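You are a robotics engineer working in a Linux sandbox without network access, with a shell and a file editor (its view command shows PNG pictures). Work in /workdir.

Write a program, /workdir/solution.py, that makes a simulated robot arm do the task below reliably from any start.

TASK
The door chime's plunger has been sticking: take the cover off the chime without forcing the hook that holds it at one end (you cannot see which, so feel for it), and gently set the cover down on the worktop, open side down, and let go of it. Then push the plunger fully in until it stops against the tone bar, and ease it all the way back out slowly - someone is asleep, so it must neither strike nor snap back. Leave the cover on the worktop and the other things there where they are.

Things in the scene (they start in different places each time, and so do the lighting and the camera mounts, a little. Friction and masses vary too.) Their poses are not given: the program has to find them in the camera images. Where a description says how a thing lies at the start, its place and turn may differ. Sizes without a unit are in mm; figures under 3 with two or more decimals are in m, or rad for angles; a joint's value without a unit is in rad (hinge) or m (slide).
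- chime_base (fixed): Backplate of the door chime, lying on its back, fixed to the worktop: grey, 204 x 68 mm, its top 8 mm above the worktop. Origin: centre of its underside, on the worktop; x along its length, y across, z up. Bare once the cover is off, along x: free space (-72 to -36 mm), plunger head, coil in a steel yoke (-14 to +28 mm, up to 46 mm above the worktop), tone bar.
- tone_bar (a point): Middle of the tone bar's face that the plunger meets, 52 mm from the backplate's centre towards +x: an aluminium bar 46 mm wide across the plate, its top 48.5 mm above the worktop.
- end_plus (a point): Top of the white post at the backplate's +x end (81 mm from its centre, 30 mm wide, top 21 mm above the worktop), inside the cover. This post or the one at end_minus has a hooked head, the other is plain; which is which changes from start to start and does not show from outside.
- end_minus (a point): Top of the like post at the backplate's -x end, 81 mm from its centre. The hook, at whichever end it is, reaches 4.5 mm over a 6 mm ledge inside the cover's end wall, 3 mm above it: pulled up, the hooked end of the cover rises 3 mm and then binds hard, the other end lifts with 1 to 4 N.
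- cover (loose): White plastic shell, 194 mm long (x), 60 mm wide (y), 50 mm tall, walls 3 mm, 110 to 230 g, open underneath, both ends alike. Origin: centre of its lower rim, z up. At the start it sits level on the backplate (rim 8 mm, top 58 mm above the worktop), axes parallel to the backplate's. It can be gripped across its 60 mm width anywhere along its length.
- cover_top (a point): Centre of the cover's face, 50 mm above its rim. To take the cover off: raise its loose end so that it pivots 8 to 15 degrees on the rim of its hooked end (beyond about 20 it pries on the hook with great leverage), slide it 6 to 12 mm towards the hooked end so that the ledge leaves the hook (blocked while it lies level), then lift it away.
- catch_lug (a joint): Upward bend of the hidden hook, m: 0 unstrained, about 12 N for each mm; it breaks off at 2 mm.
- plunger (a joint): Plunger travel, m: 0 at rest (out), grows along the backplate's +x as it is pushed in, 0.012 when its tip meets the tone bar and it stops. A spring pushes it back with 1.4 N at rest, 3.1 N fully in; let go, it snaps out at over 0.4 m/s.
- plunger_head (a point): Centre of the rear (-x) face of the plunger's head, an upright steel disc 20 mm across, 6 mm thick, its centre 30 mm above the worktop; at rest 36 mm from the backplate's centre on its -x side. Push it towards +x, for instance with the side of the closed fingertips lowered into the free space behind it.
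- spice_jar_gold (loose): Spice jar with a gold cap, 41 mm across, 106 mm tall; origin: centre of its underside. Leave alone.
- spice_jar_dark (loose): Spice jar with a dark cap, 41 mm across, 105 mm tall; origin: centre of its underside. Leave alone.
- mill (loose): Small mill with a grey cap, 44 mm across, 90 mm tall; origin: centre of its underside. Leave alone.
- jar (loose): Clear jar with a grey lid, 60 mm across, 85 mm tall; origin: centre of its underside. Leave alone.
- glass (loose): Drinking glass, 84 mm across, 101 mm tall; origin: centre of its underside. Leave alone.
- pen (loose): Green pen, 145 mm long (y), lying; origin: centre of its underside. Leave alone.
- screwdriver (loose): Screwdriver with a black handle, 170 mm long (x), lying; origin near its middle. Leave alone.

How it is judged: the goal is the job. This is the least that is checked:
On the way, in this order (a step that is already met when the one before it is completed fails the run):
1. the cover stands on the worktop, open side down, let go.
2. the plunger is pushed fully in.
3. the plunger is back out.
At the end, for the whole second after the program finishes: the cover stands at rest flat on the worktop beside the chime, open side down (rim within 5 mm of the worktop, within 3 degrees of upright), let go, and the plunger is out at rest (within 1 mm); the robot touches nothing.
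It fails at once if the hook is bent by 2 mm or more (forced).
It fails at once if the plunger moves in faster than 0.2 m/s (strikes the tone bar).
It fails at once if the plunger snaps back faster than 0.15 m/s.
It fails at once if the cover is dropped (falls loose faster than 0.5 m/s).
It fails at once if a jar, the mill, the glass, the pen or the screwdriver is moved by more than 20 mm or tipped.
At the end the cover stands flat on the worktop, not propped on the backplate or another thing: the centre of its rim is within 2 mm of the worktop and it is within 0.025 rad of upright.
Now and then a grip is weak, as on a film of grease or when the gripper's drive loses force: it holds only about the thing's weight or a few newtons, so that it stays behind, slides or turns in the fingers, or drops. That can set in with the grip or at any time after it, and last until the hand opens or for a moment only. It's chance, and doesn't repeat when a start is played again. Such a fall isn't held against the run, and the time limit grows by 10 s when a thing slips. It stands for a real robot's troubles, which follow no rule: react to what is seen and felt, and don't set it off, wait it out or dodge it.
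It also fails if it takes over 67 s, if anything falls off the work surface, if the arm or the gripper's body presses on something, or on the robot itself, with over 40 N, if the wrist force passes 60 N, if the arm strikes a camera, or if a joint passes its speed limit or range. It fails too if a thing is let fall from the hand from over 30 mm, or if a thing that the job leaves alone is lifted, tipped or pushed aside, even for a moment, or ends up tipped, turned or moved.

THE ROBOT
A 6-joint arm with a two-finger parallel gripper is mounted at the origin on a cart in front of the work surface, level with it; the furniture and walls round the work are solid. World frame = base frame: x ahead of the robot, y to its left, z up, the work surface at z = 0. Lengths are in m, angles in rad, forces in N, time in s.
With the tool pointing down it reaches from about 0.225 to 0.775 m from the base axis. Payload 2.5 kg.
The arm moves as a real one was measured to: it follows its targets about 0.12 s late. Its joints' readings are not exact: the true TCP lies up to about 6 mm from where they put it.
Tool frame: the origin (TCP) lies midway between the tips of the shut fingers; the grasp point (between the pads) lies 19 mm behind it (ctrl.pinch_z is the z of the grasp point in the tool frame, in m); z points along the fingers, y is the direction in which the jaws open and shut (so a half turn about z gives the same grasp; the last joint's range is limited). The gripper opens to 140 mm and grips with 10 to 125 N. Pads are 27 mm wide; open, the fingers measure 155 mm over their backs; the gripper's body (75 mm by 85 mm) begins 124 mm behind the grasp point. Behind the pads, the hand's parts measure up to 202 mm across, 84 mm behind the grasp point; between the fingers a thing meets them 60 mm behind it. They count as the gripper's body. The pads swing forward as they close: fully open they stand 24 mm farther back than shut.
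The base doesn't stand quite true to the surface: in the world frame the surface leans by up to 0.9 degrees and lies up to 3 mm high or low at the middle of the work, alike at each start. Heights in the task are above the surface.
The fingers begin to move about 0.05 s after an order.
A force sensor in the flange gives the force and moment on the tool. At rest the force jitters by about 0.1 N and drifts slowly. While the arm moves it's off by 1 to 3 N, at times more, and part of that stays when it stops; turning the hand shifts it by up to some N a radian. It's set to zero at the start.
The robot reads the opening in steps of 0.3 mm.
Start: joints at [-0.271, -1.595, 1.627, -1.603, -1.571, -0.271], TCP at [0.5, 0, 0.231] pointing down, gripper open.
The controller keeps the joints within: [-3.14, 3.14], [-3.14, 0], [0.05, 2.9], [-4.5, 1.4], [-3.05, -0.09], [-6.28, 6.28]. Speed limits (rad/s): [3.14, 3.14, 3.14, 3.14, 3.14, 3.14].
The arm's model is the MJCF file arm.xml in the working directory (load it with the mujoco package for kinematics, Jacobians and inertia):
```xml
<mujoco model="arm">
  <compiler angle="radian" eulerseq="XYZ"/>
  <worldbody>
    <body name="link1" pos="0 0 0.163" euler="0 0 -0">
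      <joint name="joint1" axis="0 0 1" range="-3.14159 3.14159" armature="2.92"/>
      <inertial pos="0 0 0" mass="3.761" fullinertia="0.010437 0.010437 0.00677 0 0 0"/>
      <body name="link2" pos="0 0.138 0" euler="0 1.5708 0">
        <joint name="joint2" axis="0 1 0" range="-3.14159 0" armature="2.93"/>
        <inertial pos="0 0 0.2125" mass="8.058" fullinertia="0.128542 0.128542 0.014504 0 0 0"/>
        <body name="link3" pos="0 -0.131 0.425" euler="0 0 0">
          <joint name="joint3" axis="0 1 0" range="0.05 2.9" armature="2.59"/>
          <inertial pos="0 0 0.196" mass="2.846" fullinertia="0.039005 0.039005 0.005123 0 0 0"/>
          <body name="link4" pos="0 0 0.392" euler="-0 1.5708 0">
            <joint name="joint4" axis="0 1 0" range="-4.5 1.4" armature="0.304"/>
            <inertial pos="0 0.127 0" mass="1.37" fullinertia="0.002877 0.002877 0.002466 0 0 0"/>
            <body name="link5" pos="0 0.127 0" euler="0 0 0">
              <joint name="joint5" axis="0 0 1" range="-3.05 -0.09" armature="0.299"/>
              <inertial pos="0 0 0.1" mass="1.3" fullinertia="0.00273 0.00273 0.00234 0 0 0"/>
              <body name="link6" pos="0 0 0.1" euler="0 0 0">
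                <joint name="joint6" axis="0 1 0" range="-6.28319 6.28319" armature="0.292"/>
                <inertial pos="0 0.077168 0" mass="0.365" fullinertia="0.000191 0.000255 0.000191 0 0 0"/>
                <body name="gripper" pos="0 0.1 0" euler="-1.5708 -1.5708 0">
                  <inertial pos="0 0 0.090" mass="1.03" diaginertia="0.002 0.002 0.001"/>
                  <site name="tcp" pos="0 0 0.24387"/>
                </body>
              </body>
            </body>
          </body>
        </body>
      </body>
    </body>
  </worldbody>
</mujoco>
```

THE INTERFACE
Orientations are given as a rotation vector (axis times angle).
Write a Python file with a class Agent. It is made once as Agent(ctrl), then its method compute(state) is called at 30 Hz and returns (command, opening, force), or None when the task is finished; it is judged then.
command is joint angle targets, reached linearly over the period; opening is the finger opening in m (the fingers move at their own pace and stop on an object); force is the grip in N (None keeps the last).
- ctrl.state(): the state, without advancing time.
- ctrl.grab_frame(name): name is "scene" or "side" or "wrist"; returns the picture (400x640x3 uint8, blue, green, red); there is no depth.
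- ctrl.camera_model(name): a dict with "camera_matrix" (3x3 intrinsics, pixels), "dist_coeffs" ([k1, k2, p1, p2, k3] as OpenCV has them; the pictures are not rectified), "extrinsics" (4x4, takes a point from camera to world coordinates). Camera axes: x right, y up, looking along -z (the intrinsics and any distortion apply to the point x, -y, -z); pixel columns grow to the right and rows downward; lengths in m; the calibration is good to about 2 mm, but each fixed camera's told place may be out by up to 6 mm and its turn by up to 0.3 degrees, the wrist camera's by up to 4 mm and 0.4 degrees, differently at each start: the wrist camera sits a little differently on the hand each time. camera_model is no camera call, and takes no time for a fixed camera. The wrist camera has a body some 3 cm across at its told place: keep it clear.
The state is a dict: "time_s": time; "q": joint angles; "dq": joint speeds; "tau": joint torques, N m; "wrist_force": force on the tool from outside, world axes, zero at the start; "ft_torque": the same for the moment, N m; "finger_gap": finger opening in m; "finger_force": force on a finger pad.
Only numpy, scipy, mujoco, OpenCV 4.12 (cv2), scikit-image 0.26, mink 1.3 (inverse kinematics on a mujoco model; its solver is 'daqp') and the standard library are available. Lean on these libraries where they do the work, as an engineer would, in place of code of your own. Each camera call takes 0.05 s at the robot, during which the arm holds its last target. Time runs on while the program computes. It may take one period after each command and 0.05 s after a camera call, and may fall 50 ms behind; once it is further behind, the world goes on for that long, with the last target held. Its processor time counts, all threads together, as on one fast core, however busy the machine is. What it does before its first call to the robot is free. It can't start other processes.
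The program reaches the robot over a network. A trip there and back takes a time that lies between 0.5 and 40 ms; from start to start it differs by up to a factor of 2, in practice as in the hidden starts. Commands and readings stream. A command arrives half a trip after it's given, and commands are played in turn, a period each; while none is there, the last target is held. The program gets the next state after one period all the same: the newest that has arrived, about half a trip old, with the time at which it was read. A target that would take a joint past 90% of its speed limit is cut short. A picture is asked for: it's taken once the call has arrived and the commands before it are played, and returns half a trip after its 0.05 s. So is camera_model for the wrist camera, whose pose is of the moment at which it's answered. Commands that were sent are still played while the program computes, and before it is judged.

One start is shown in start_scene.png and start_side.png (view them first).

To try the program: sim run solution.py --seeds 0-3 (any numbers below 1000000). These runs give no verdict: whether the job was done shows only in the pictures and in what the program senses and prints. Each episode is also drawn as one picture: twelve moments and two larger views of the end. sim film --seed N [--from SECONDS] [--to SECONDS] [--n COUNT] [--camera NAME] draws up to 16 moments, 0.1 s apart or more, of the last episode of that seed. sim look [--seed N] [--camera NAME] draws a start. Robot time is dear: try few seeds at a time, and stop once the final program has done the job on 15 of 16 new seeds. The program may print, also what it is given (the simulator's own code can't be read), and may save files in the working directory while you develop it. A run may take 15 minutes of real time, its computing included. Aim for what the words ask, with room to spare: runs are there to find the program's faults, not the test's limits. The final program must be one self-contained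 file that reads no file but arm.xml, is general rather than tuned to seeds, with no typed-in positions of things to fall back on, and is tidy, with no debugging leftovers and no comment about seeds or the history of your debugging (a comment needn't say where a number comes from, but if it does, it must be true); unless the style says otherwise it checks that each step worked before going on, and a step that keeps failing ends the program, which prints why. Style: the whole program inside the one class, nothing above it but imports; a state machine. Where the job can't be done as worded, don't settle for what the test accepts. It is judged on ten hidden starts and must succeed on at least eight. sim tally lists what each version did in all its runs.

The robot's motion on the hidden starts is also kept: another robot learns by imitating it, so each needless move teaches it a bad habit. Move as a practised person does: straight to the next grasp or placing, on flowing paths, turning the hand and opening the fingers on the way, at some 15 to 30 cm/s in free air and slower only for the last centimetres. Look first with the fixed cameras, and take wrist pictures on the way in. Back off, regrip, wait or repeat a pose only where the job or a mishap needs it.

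View /workdir/start_scene.png

View /workdir/start_side.png

```bash
cd /workdir; ls -la; cat arm.xml | head -5; sim --help; sim run --help; sim look --help; sim film --help; nproc
```

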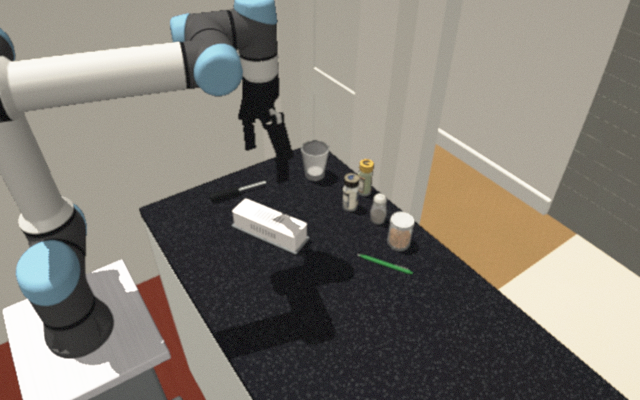

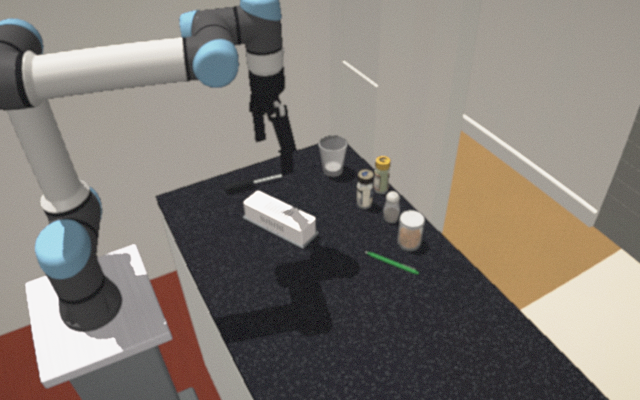

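```text
total 832
drwxr-xr-x  3 agent agent   4096 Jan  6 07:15 .
drwxr-xr-x 23 root  root    4096 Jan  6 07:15 ..
-rw-r--r--  1 agent agent   1910 Jan  1  1970 arm.xml
drwxr-xr-x  2 agent agent   4096 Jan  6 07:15 pics
-rw-r--r--  1 agent agent 410527 Jan  1  1970 start_scene.png
-rw-r--r--  1 agent agent 420732 Jan  1  1970 start_side.png
<mujoco model="arm">
  <compiler angle="radian" eulerseq="XYZ"/>
  <worldbody>
    <body name="link1" pos="0 0 0.163" euler="0 0 -0">
      <joint name="joint1" axis="0 0 1" range="-3.14159 3.14159" armature="2.92"/>
usage: sim [-h] {run,look,film,tally} ...

positional arguments:
  {run,look,film,tally}

options:
  -h, --help            show this help message and exit
usage: sim run [-h] [--seeds SEEDS] [--film] program

positional arguments:
  program

options:
  -h, --help     show this help message and exit
  --seeds SEEDS
  --film
usage: sim look [-h] [--seed SEED] [--camera CAMERA]

options:
  -h, --help       show this help message and exit
  --seed SEED
  --camera CAMERA
usage: sim film [-h] [--seed SEED] [--from START] [--to STOP] [--n N]
                [--camera CAMERA]

options:
  -h, --help       show this help message and exit
  --seed SEED
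  --from START
  --to STOP
  --n N
  --camera CAMERA
4
```

```bash
cd /workdir; for s in 0 1 2 3 4 5; do sim look --seed $s; done; sim look --seed 0 --camera wrist; ls pics; sim tally
```

```text
picture: /workdir/pics/look_1.png
picture: /workdir/pics/look_2.png
picture: /workdir/pics/look_3.png
picture: /workdir/pics/look_4.png
picture: /workdir/pics/look_5.png
picture: /workdir/pics/look_6.png
picture: /workdir/pics/look_7.png
look_1.png
look_2.png
look_3.png
look_4.png
look_5.png
look_6.png
look_7.png
no runs yet
```

```bash
cd /workdir; python3 -c "
import cv2,numpy as np
I=[cv2.imread(f'pics/look_{i}.png') for i in range(1,8)]
print([i.shape for i in I])
cv2.imwrite('m.png',np.vstack([np.hstack(I[i:i+2]) for i in (0,2,4)]))"
```

View /workdir/m.png

View /workdir/pics/look_7.png

```text
[(400, 640, 3), (400, 640, 3), (400, 640, 3), (400, 640, 3), (400, 640, 3), (400, 640, 3), (400, 640, 3)]
```

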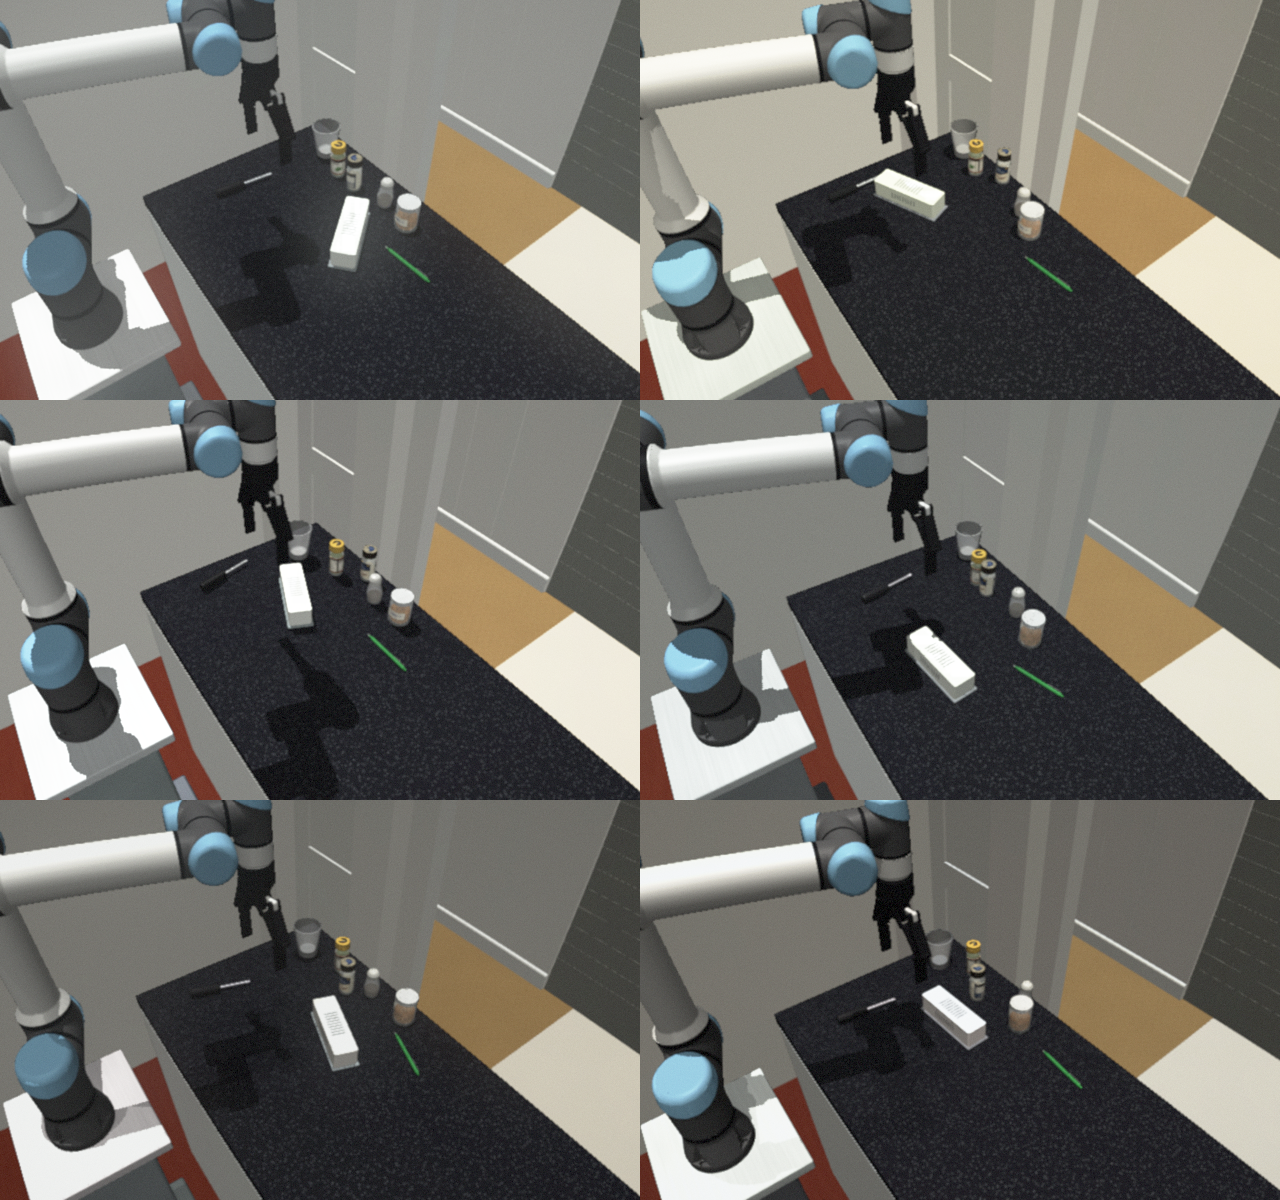

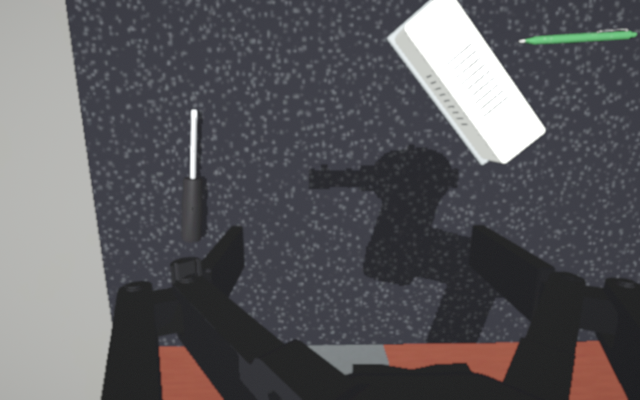

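```bash
cd /workdir; mkdir -p data; cat > probe.py <<'E'
import numpy as np, pickle, time, glob
class Agent:
    def __init__(s,ctrl):
        s.c=ctrl; s.n=0
    def compute(s,st):
        d={'st':st}
        for n in ('scene','side','wrist'):
            d[n]=(s.c.grab_frame(n),s.c.camera_model(n))
        k=len(glob.glob('/workdir/data/p*.pkl'))
        pickle.dump(d,open(f'/workdir/data/p{k}.pkl','wb'))
        np.set_printoptions(precision=4,suppress=True)
        if k<2:
            print(st, s.c.pinch_z, [a for a in dir(s.c) if a[0]!='_'])
            for n in ('scene','side','wrist'): print(n,d[n][1])
        return None
E
sim run probe.py --seeds 0-5; ls data pics
```

```text
seed 0: ran (1.51 s)
  peaks (forces smoothed over 0.04 s; joint_speed as a share of its limit): {'wrist_N': 0.02, 'joint_speed': 0.0}
seed 1: ran (1.5 s)
  peaks (forces smoothed over 0.04 s; joint_speed as a share of its limit): {'wrist_N': 0.02, 'joint_speed': 0.0}
  printed:
    {'time_s': 0.0, 'q': array([-0.2713, -1.5945,  1.6272, -1.6035, -1.5708, -0.2713]), 'dq': array([-0.0008,  0.0006, -0.0023, -0.0003,  0.0044,  0.0029]), 'tau': array([ -0.2265, -22.659 , -23.7039,  -2.644 ,  -0.0116,   0.0055]), 'wrist_force': array([0., 0., 0.]), 'ft_torque': array([0.0074, 0.0049, 0.0028]), 'finger_force': 0.0, 'finger_gap': 0.13992} -0.0188 ['Unreachable', 'camera_model', 'grab_frame', 'pinch_z', 'state']
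    scene {'camera_matrix': array([[483.2472,   0.    , 314.9282],
           [  0.    , 483.2472, 201.2681],
           [  0.    ,   0.    ,   1.    ]]), 'dist_coeffs': array([-0.1022,  0.    ,  0.    ,  0.    ,  0.    ]), 'extrinsics': array([[ 0.816 ,  0.3917, -0.425 ,  0.0999],
           [-0.578 ,  0.5431, -0.6091, -0.7767],
           [-0.0078,  0.7427,  0.6696,  0.9005],
           [ 0.    ,  0.    ,  0.    ,  1.    ]])}
    side {'camera_matrix': array([[528.4373,   0.    , 323.5073],
           [  0.    , 528.4373, 208.2642],
           [  0.    ,   0.    ,   1.    ]]), 'dist_coeffs': array([-0.1771,  0.    ,  0.    ,  0.    ,  0.    ]), 'extrinsics': array([[ 0.8778,  0.3291, -0.3481,  0.1444],
           [-0.4789,  0.584 , -0.6554, -0.9122],
           [-0.0124,  0.742 ,  0.6702,  0.9352],
           [ 0.    ,  0.    ,  0.    ,  1.    ]])}
    wrist {'camera_matrix': array([[339.47  ,   0.    , 318.2836],
           [  0.    , 339.47  , 198.746 ],
           [  0.    ,   0.    ,   1.    ]]), 'dist_coeffs': array([-0.0094,  0.    ,  0.    ,  0.    ,  0.    ]), 'extrinsics': array([[-0.0001,  0.9771,  0.2128,  0.571 ],
           [-1.    , -0.    , -0.0002,  0.0233],
           [-0.0002, -0.2128,  0.9771,  0.4549],
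           [ 0.    ,  0.    ,  0.    ,  1.    ]])}
seed 2: ran (1.49 s)
  peaks (forces smoothed over 0.04 s; joint_speed as a share of its limit): {'wrist_N': 0.02, 'joint_speed': 0.0}
seed 3: ran (1.48 s)
  peaks (forces smoothed over 0.04 s; joint_speed as a share of its limit): {'wrist_N': 0.02, 'joint_speed': 0.0}
  printed:
    {'time_s': 0.0, 'q': array([-0.2713, -1.5945,  1.6272, -1.6035, -1.5708, -0.2713]), 'dq': array([-0.0017,  0.0016,  0.0009,  0.0017,  0.0002, -0.0015]), 'tau': array([ -0.2328, -22.6729, -23.7084,  -2.6384,  -0.0148,  -0.0009]), 'wrist_force': array([0., 0., 0.]), 'ft_torque': array([-0.0058,  0.0009,  0.0044]), 'finger_force': 0.0, 'finger_gap': 0.13992} -0.0188 ['Unreachable', 'camera_model', 'grab_frame', 'pinch_z', 'state']
    scene {'camera_matrix': array([[483.2472,   0.    , 314.9282],
           [  0.    , 483.2472, 201.2681],
           [  0.    ,   0.    ,   1.    ]]), 'dist_coeffs': array([-0.1022,  0.    ,  0.    ,  0.    ,  0.    ]), 'extrinsics': array([[ 0.8385,  0.3558, -0.4127,  0.0886],
           [-0.5447,  0.5689, -0.6162, -0.7838],
           [ 0.0155,  0.7415,  0.6708,  0.9107],
           [ 0.    ,  0.    ,  0.    ,  1.    ]])}
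    side {'camera_matrix': array([[528.4373,   0.    , 323.5073],
           [  0.    , 528.4373, 208.2642],
           [  0.    ,   0.    ,   1.    ]]), 'dist_coeffs': array([-0.1771,  0.    ,  0.    ,  0.    ,  0.    ]), 'extrinsics': array([[ 0.8859,  0.2873, -0.3642,  0.1265],
           [-0.4635,  0.5816, -0.6685, -0.9197],
           [ 0.0197,  0.761 ,  0.6484,  0.9269],
           [ 0.    ,  0.    ,  0.    ,  1.    ]])}
    wrist {'camera_matrix': array([[339.47  ,   0.    , 318.2836],
           [  0.    , 339.47  , 198.746 ],
           [  0.    ,   0.    ,   1.    ]]), 'dist_coeffs': array([-0.0094,  0.    ,  0.    ,  0.    ,  0.    ]), 'extrinsics': array([[-0.0001,  0.9771,  0.2128,  0.571 ],
           [-1.    , -0.    , -0.0002,  0.0233],
           [-0.0002, -0.2128,  0.9771,  0.4549],
           [ 0.    ,  0.    ,  0.    ,  1.    ]])}
seed 4: ran (1.49 s)
  peaks (forces smoothed over 0.04 s; joint_speed as a share of its limit): {'wrist_N': 0.02, 'joint_speed': 0.0}
seed 5: ran (1.48 s)
  peaks (forces smoothed over 0.04 s; joint_speed as a share of its limit): {'wrist_N': 0.02, 'joint_speed': 0.0}
6 run
data:
p0.pkl
p1.pkl
p2.pkl
p3.pkl
p4.pkl
p5.pkl

pics:
look_1.png
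look_2.png
look_3.png
look_4.png
look_5.png
look_6.png
look_7.png
```

```bash
cd /workdir; python3 -c "
import cv2,numpy as np,pickle,mujoco
np.set_printoptions(precision=4,suppress=True)
D=[pickle.load(open(f'data/p{i}.pkl','rb')) for i in range(6)]
I=[d['wrist'][0] for d in D]
cv2.imwrite('m.png',np.vstack([np.hstack(I[i:i+2]) for i in (0,2,4)]))
m=mujoco.MjModel.from_xml_path('arm.xml');d=mujoco.MjData(m)
for x in D:
  d.qpos[:]=x['st']['q'];mujoco.mj_forward(m,d)
  T=np.eye(4);T[:3,:3]=d.site_xmat[0].reshape(3,3);T[:3,3]=d.site_xpos[0]
  print(T[:3],'\n',(np.linalg.inv(T)@x['wrist'][1]['extrinsics'])[:3])
"
```

View /workdir/m.png

```text
[[ 1.      0.     -0.      0.5   ]
 [ 0.     -1.     -0.      0.    ]
 [-0.      0.     -1.      0.2312]] 
 [[-0.0001  0.9771  0.2128  0.071 ]
 [ 1.      0.      0.0002 -0.0233]
 [ 0.0002  0.2128 -0.9771 -0.2237]]
[[ 1.      0.     -0.      0.5   ]
 [ 0.     -1.     -0.      0.    ]
 [-0.      0.     -1.      0.2312]] 
 [[-0.0001  0.9771  0.2128  0.071 ]
 [ 1.      0.      0.0002 -0.0233]
 [ 0.0002  0.2128 -0.9771 -0.2237]]
[[ 1.      0.     -0.      0.5   ]
 [ 0.     -1.     -0.      0.    ]
 [-0.      0.     -1.      0.2312]] 
 [[-0.0001  0.9771  0.2128  0.071 ]
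 [ 1.      0.0001  0.0002 -0.0233]
 [ 0.0002  0.2128 -0.9771 -0.2237]]
[[ 1.      0.     -0.      0.5   ]
 [ 0.     -1.     -0.      0.    ]
 [-0.      0.     -1.      0.2312]] 
 [[-0.0001  0.9771  0.2128  0.071 ]
 [ 1.      0.      0.0002 -0.0233]
 [ 0.0002  0.2128 -0.9771 -0.2237]]
[[ 1.      0.     -0.      0.5   ]
 [ 0.     -1.     -0.      0.    ]
 [-0.      0.     -1.      0.2312]] 
 [[-0.0001  0.9771  0.2128  0.071 ]
 [ 1.      0.      0.0002 -0.0233]
 [ 0.0002  0.2128 -0.9771 -0.2237]]
[[ 1.      0.     -0.      0.5   ]
 [ 0.     -1.     -0.      0.    ]
 [-0.      0.     -1.      0.2312]] 
 [[-0.0001  0.9771  0.2128  0.071 ]
 [ 1.      0.      0.0002 -0.0233]
 [ 0.0002  0.2128 -0.9771 -0.2237]]
```

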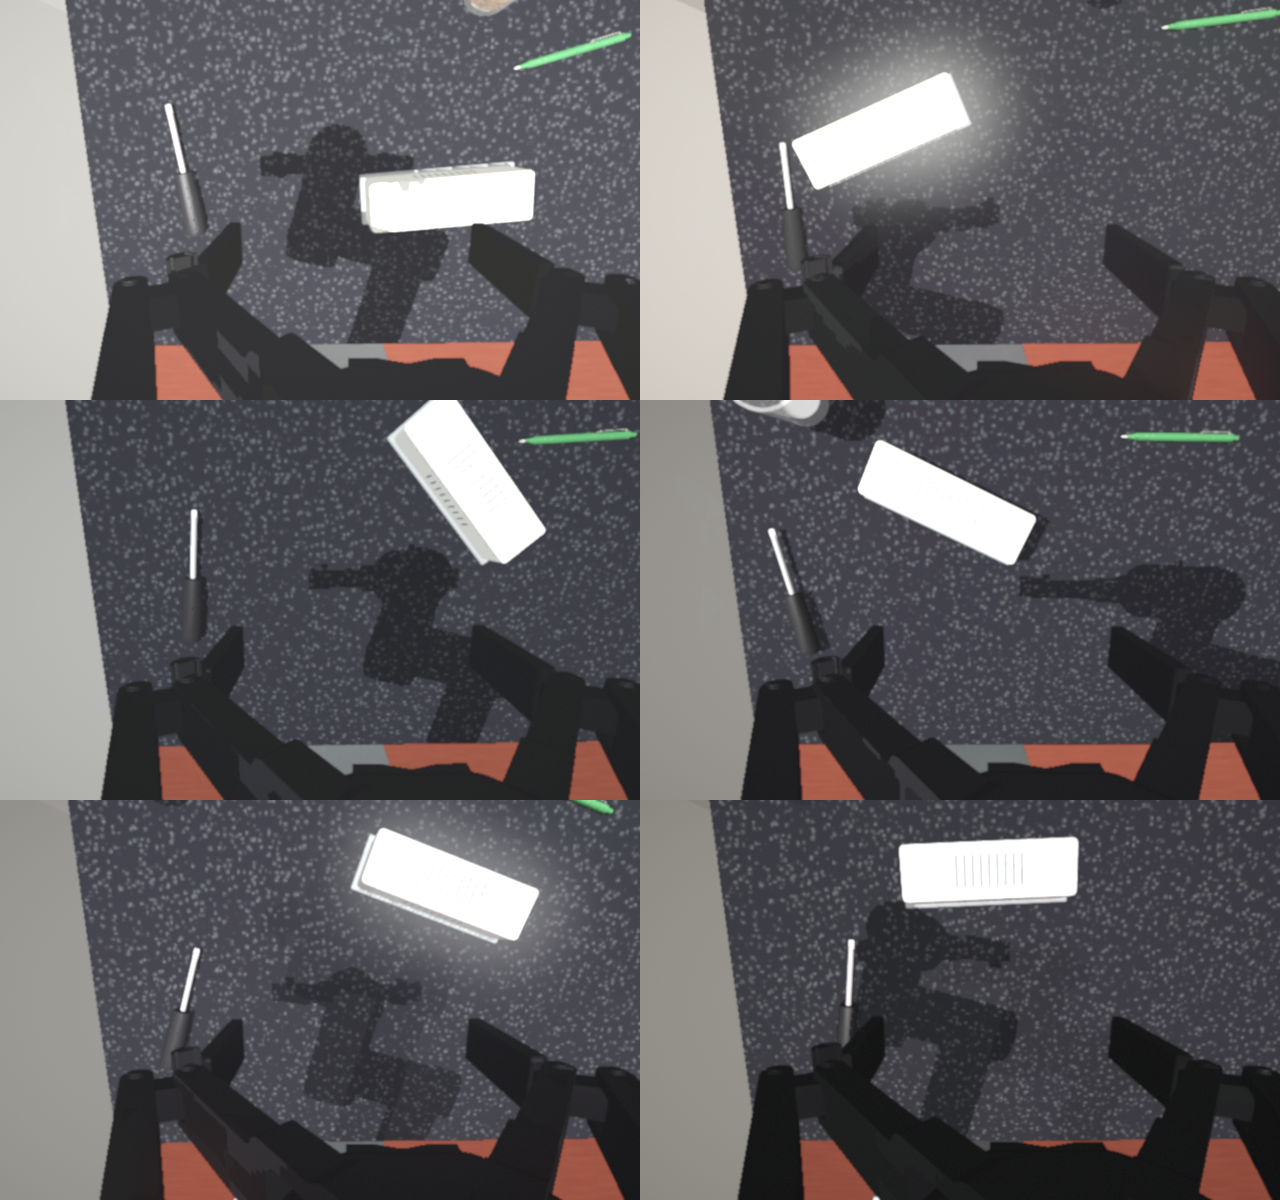

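```bash
cd /workdir; cat > v1.py <<'E'
import cv2,numpy as np,pickle
def proj(cam,P):
    T=cam['extrinsics'];c=(P-T[:3,3])@T[:3,:3]*[1,-1,-1]
    u=c[...,:2]/c[...,2:];r2=(u*u).sum(-1,keepdims=True)
    K=cam['camera_matrix'];return u*(1+cam['dist_coeffs'][0]*r2)*K[0,0]+K[:2,2]
X,Y=np.meshgrid(np.arange(.9,.15,-.0025),np.arange(.5,-.5,-.0025),indexing='ij')
rows=[]
for i in range(6):
    d=pickle.load(open(f'data/p{i}.pkl','rb'));r=[]
    for n in('scene','side','wrist'):
        uv=proj(d[n][1],np.dstack([X,Y,0*X])).astype('f4')
        im=cv2.remap(d[n][0],uv,None,1)
        r.append((255*(im/255)**.7).astype('u1'))
    rows.append(np.hstack(r))
cv2.imwrite('m.png',np.vstack(rows))
E
python3 v1.py
```

View /workdir/m.png

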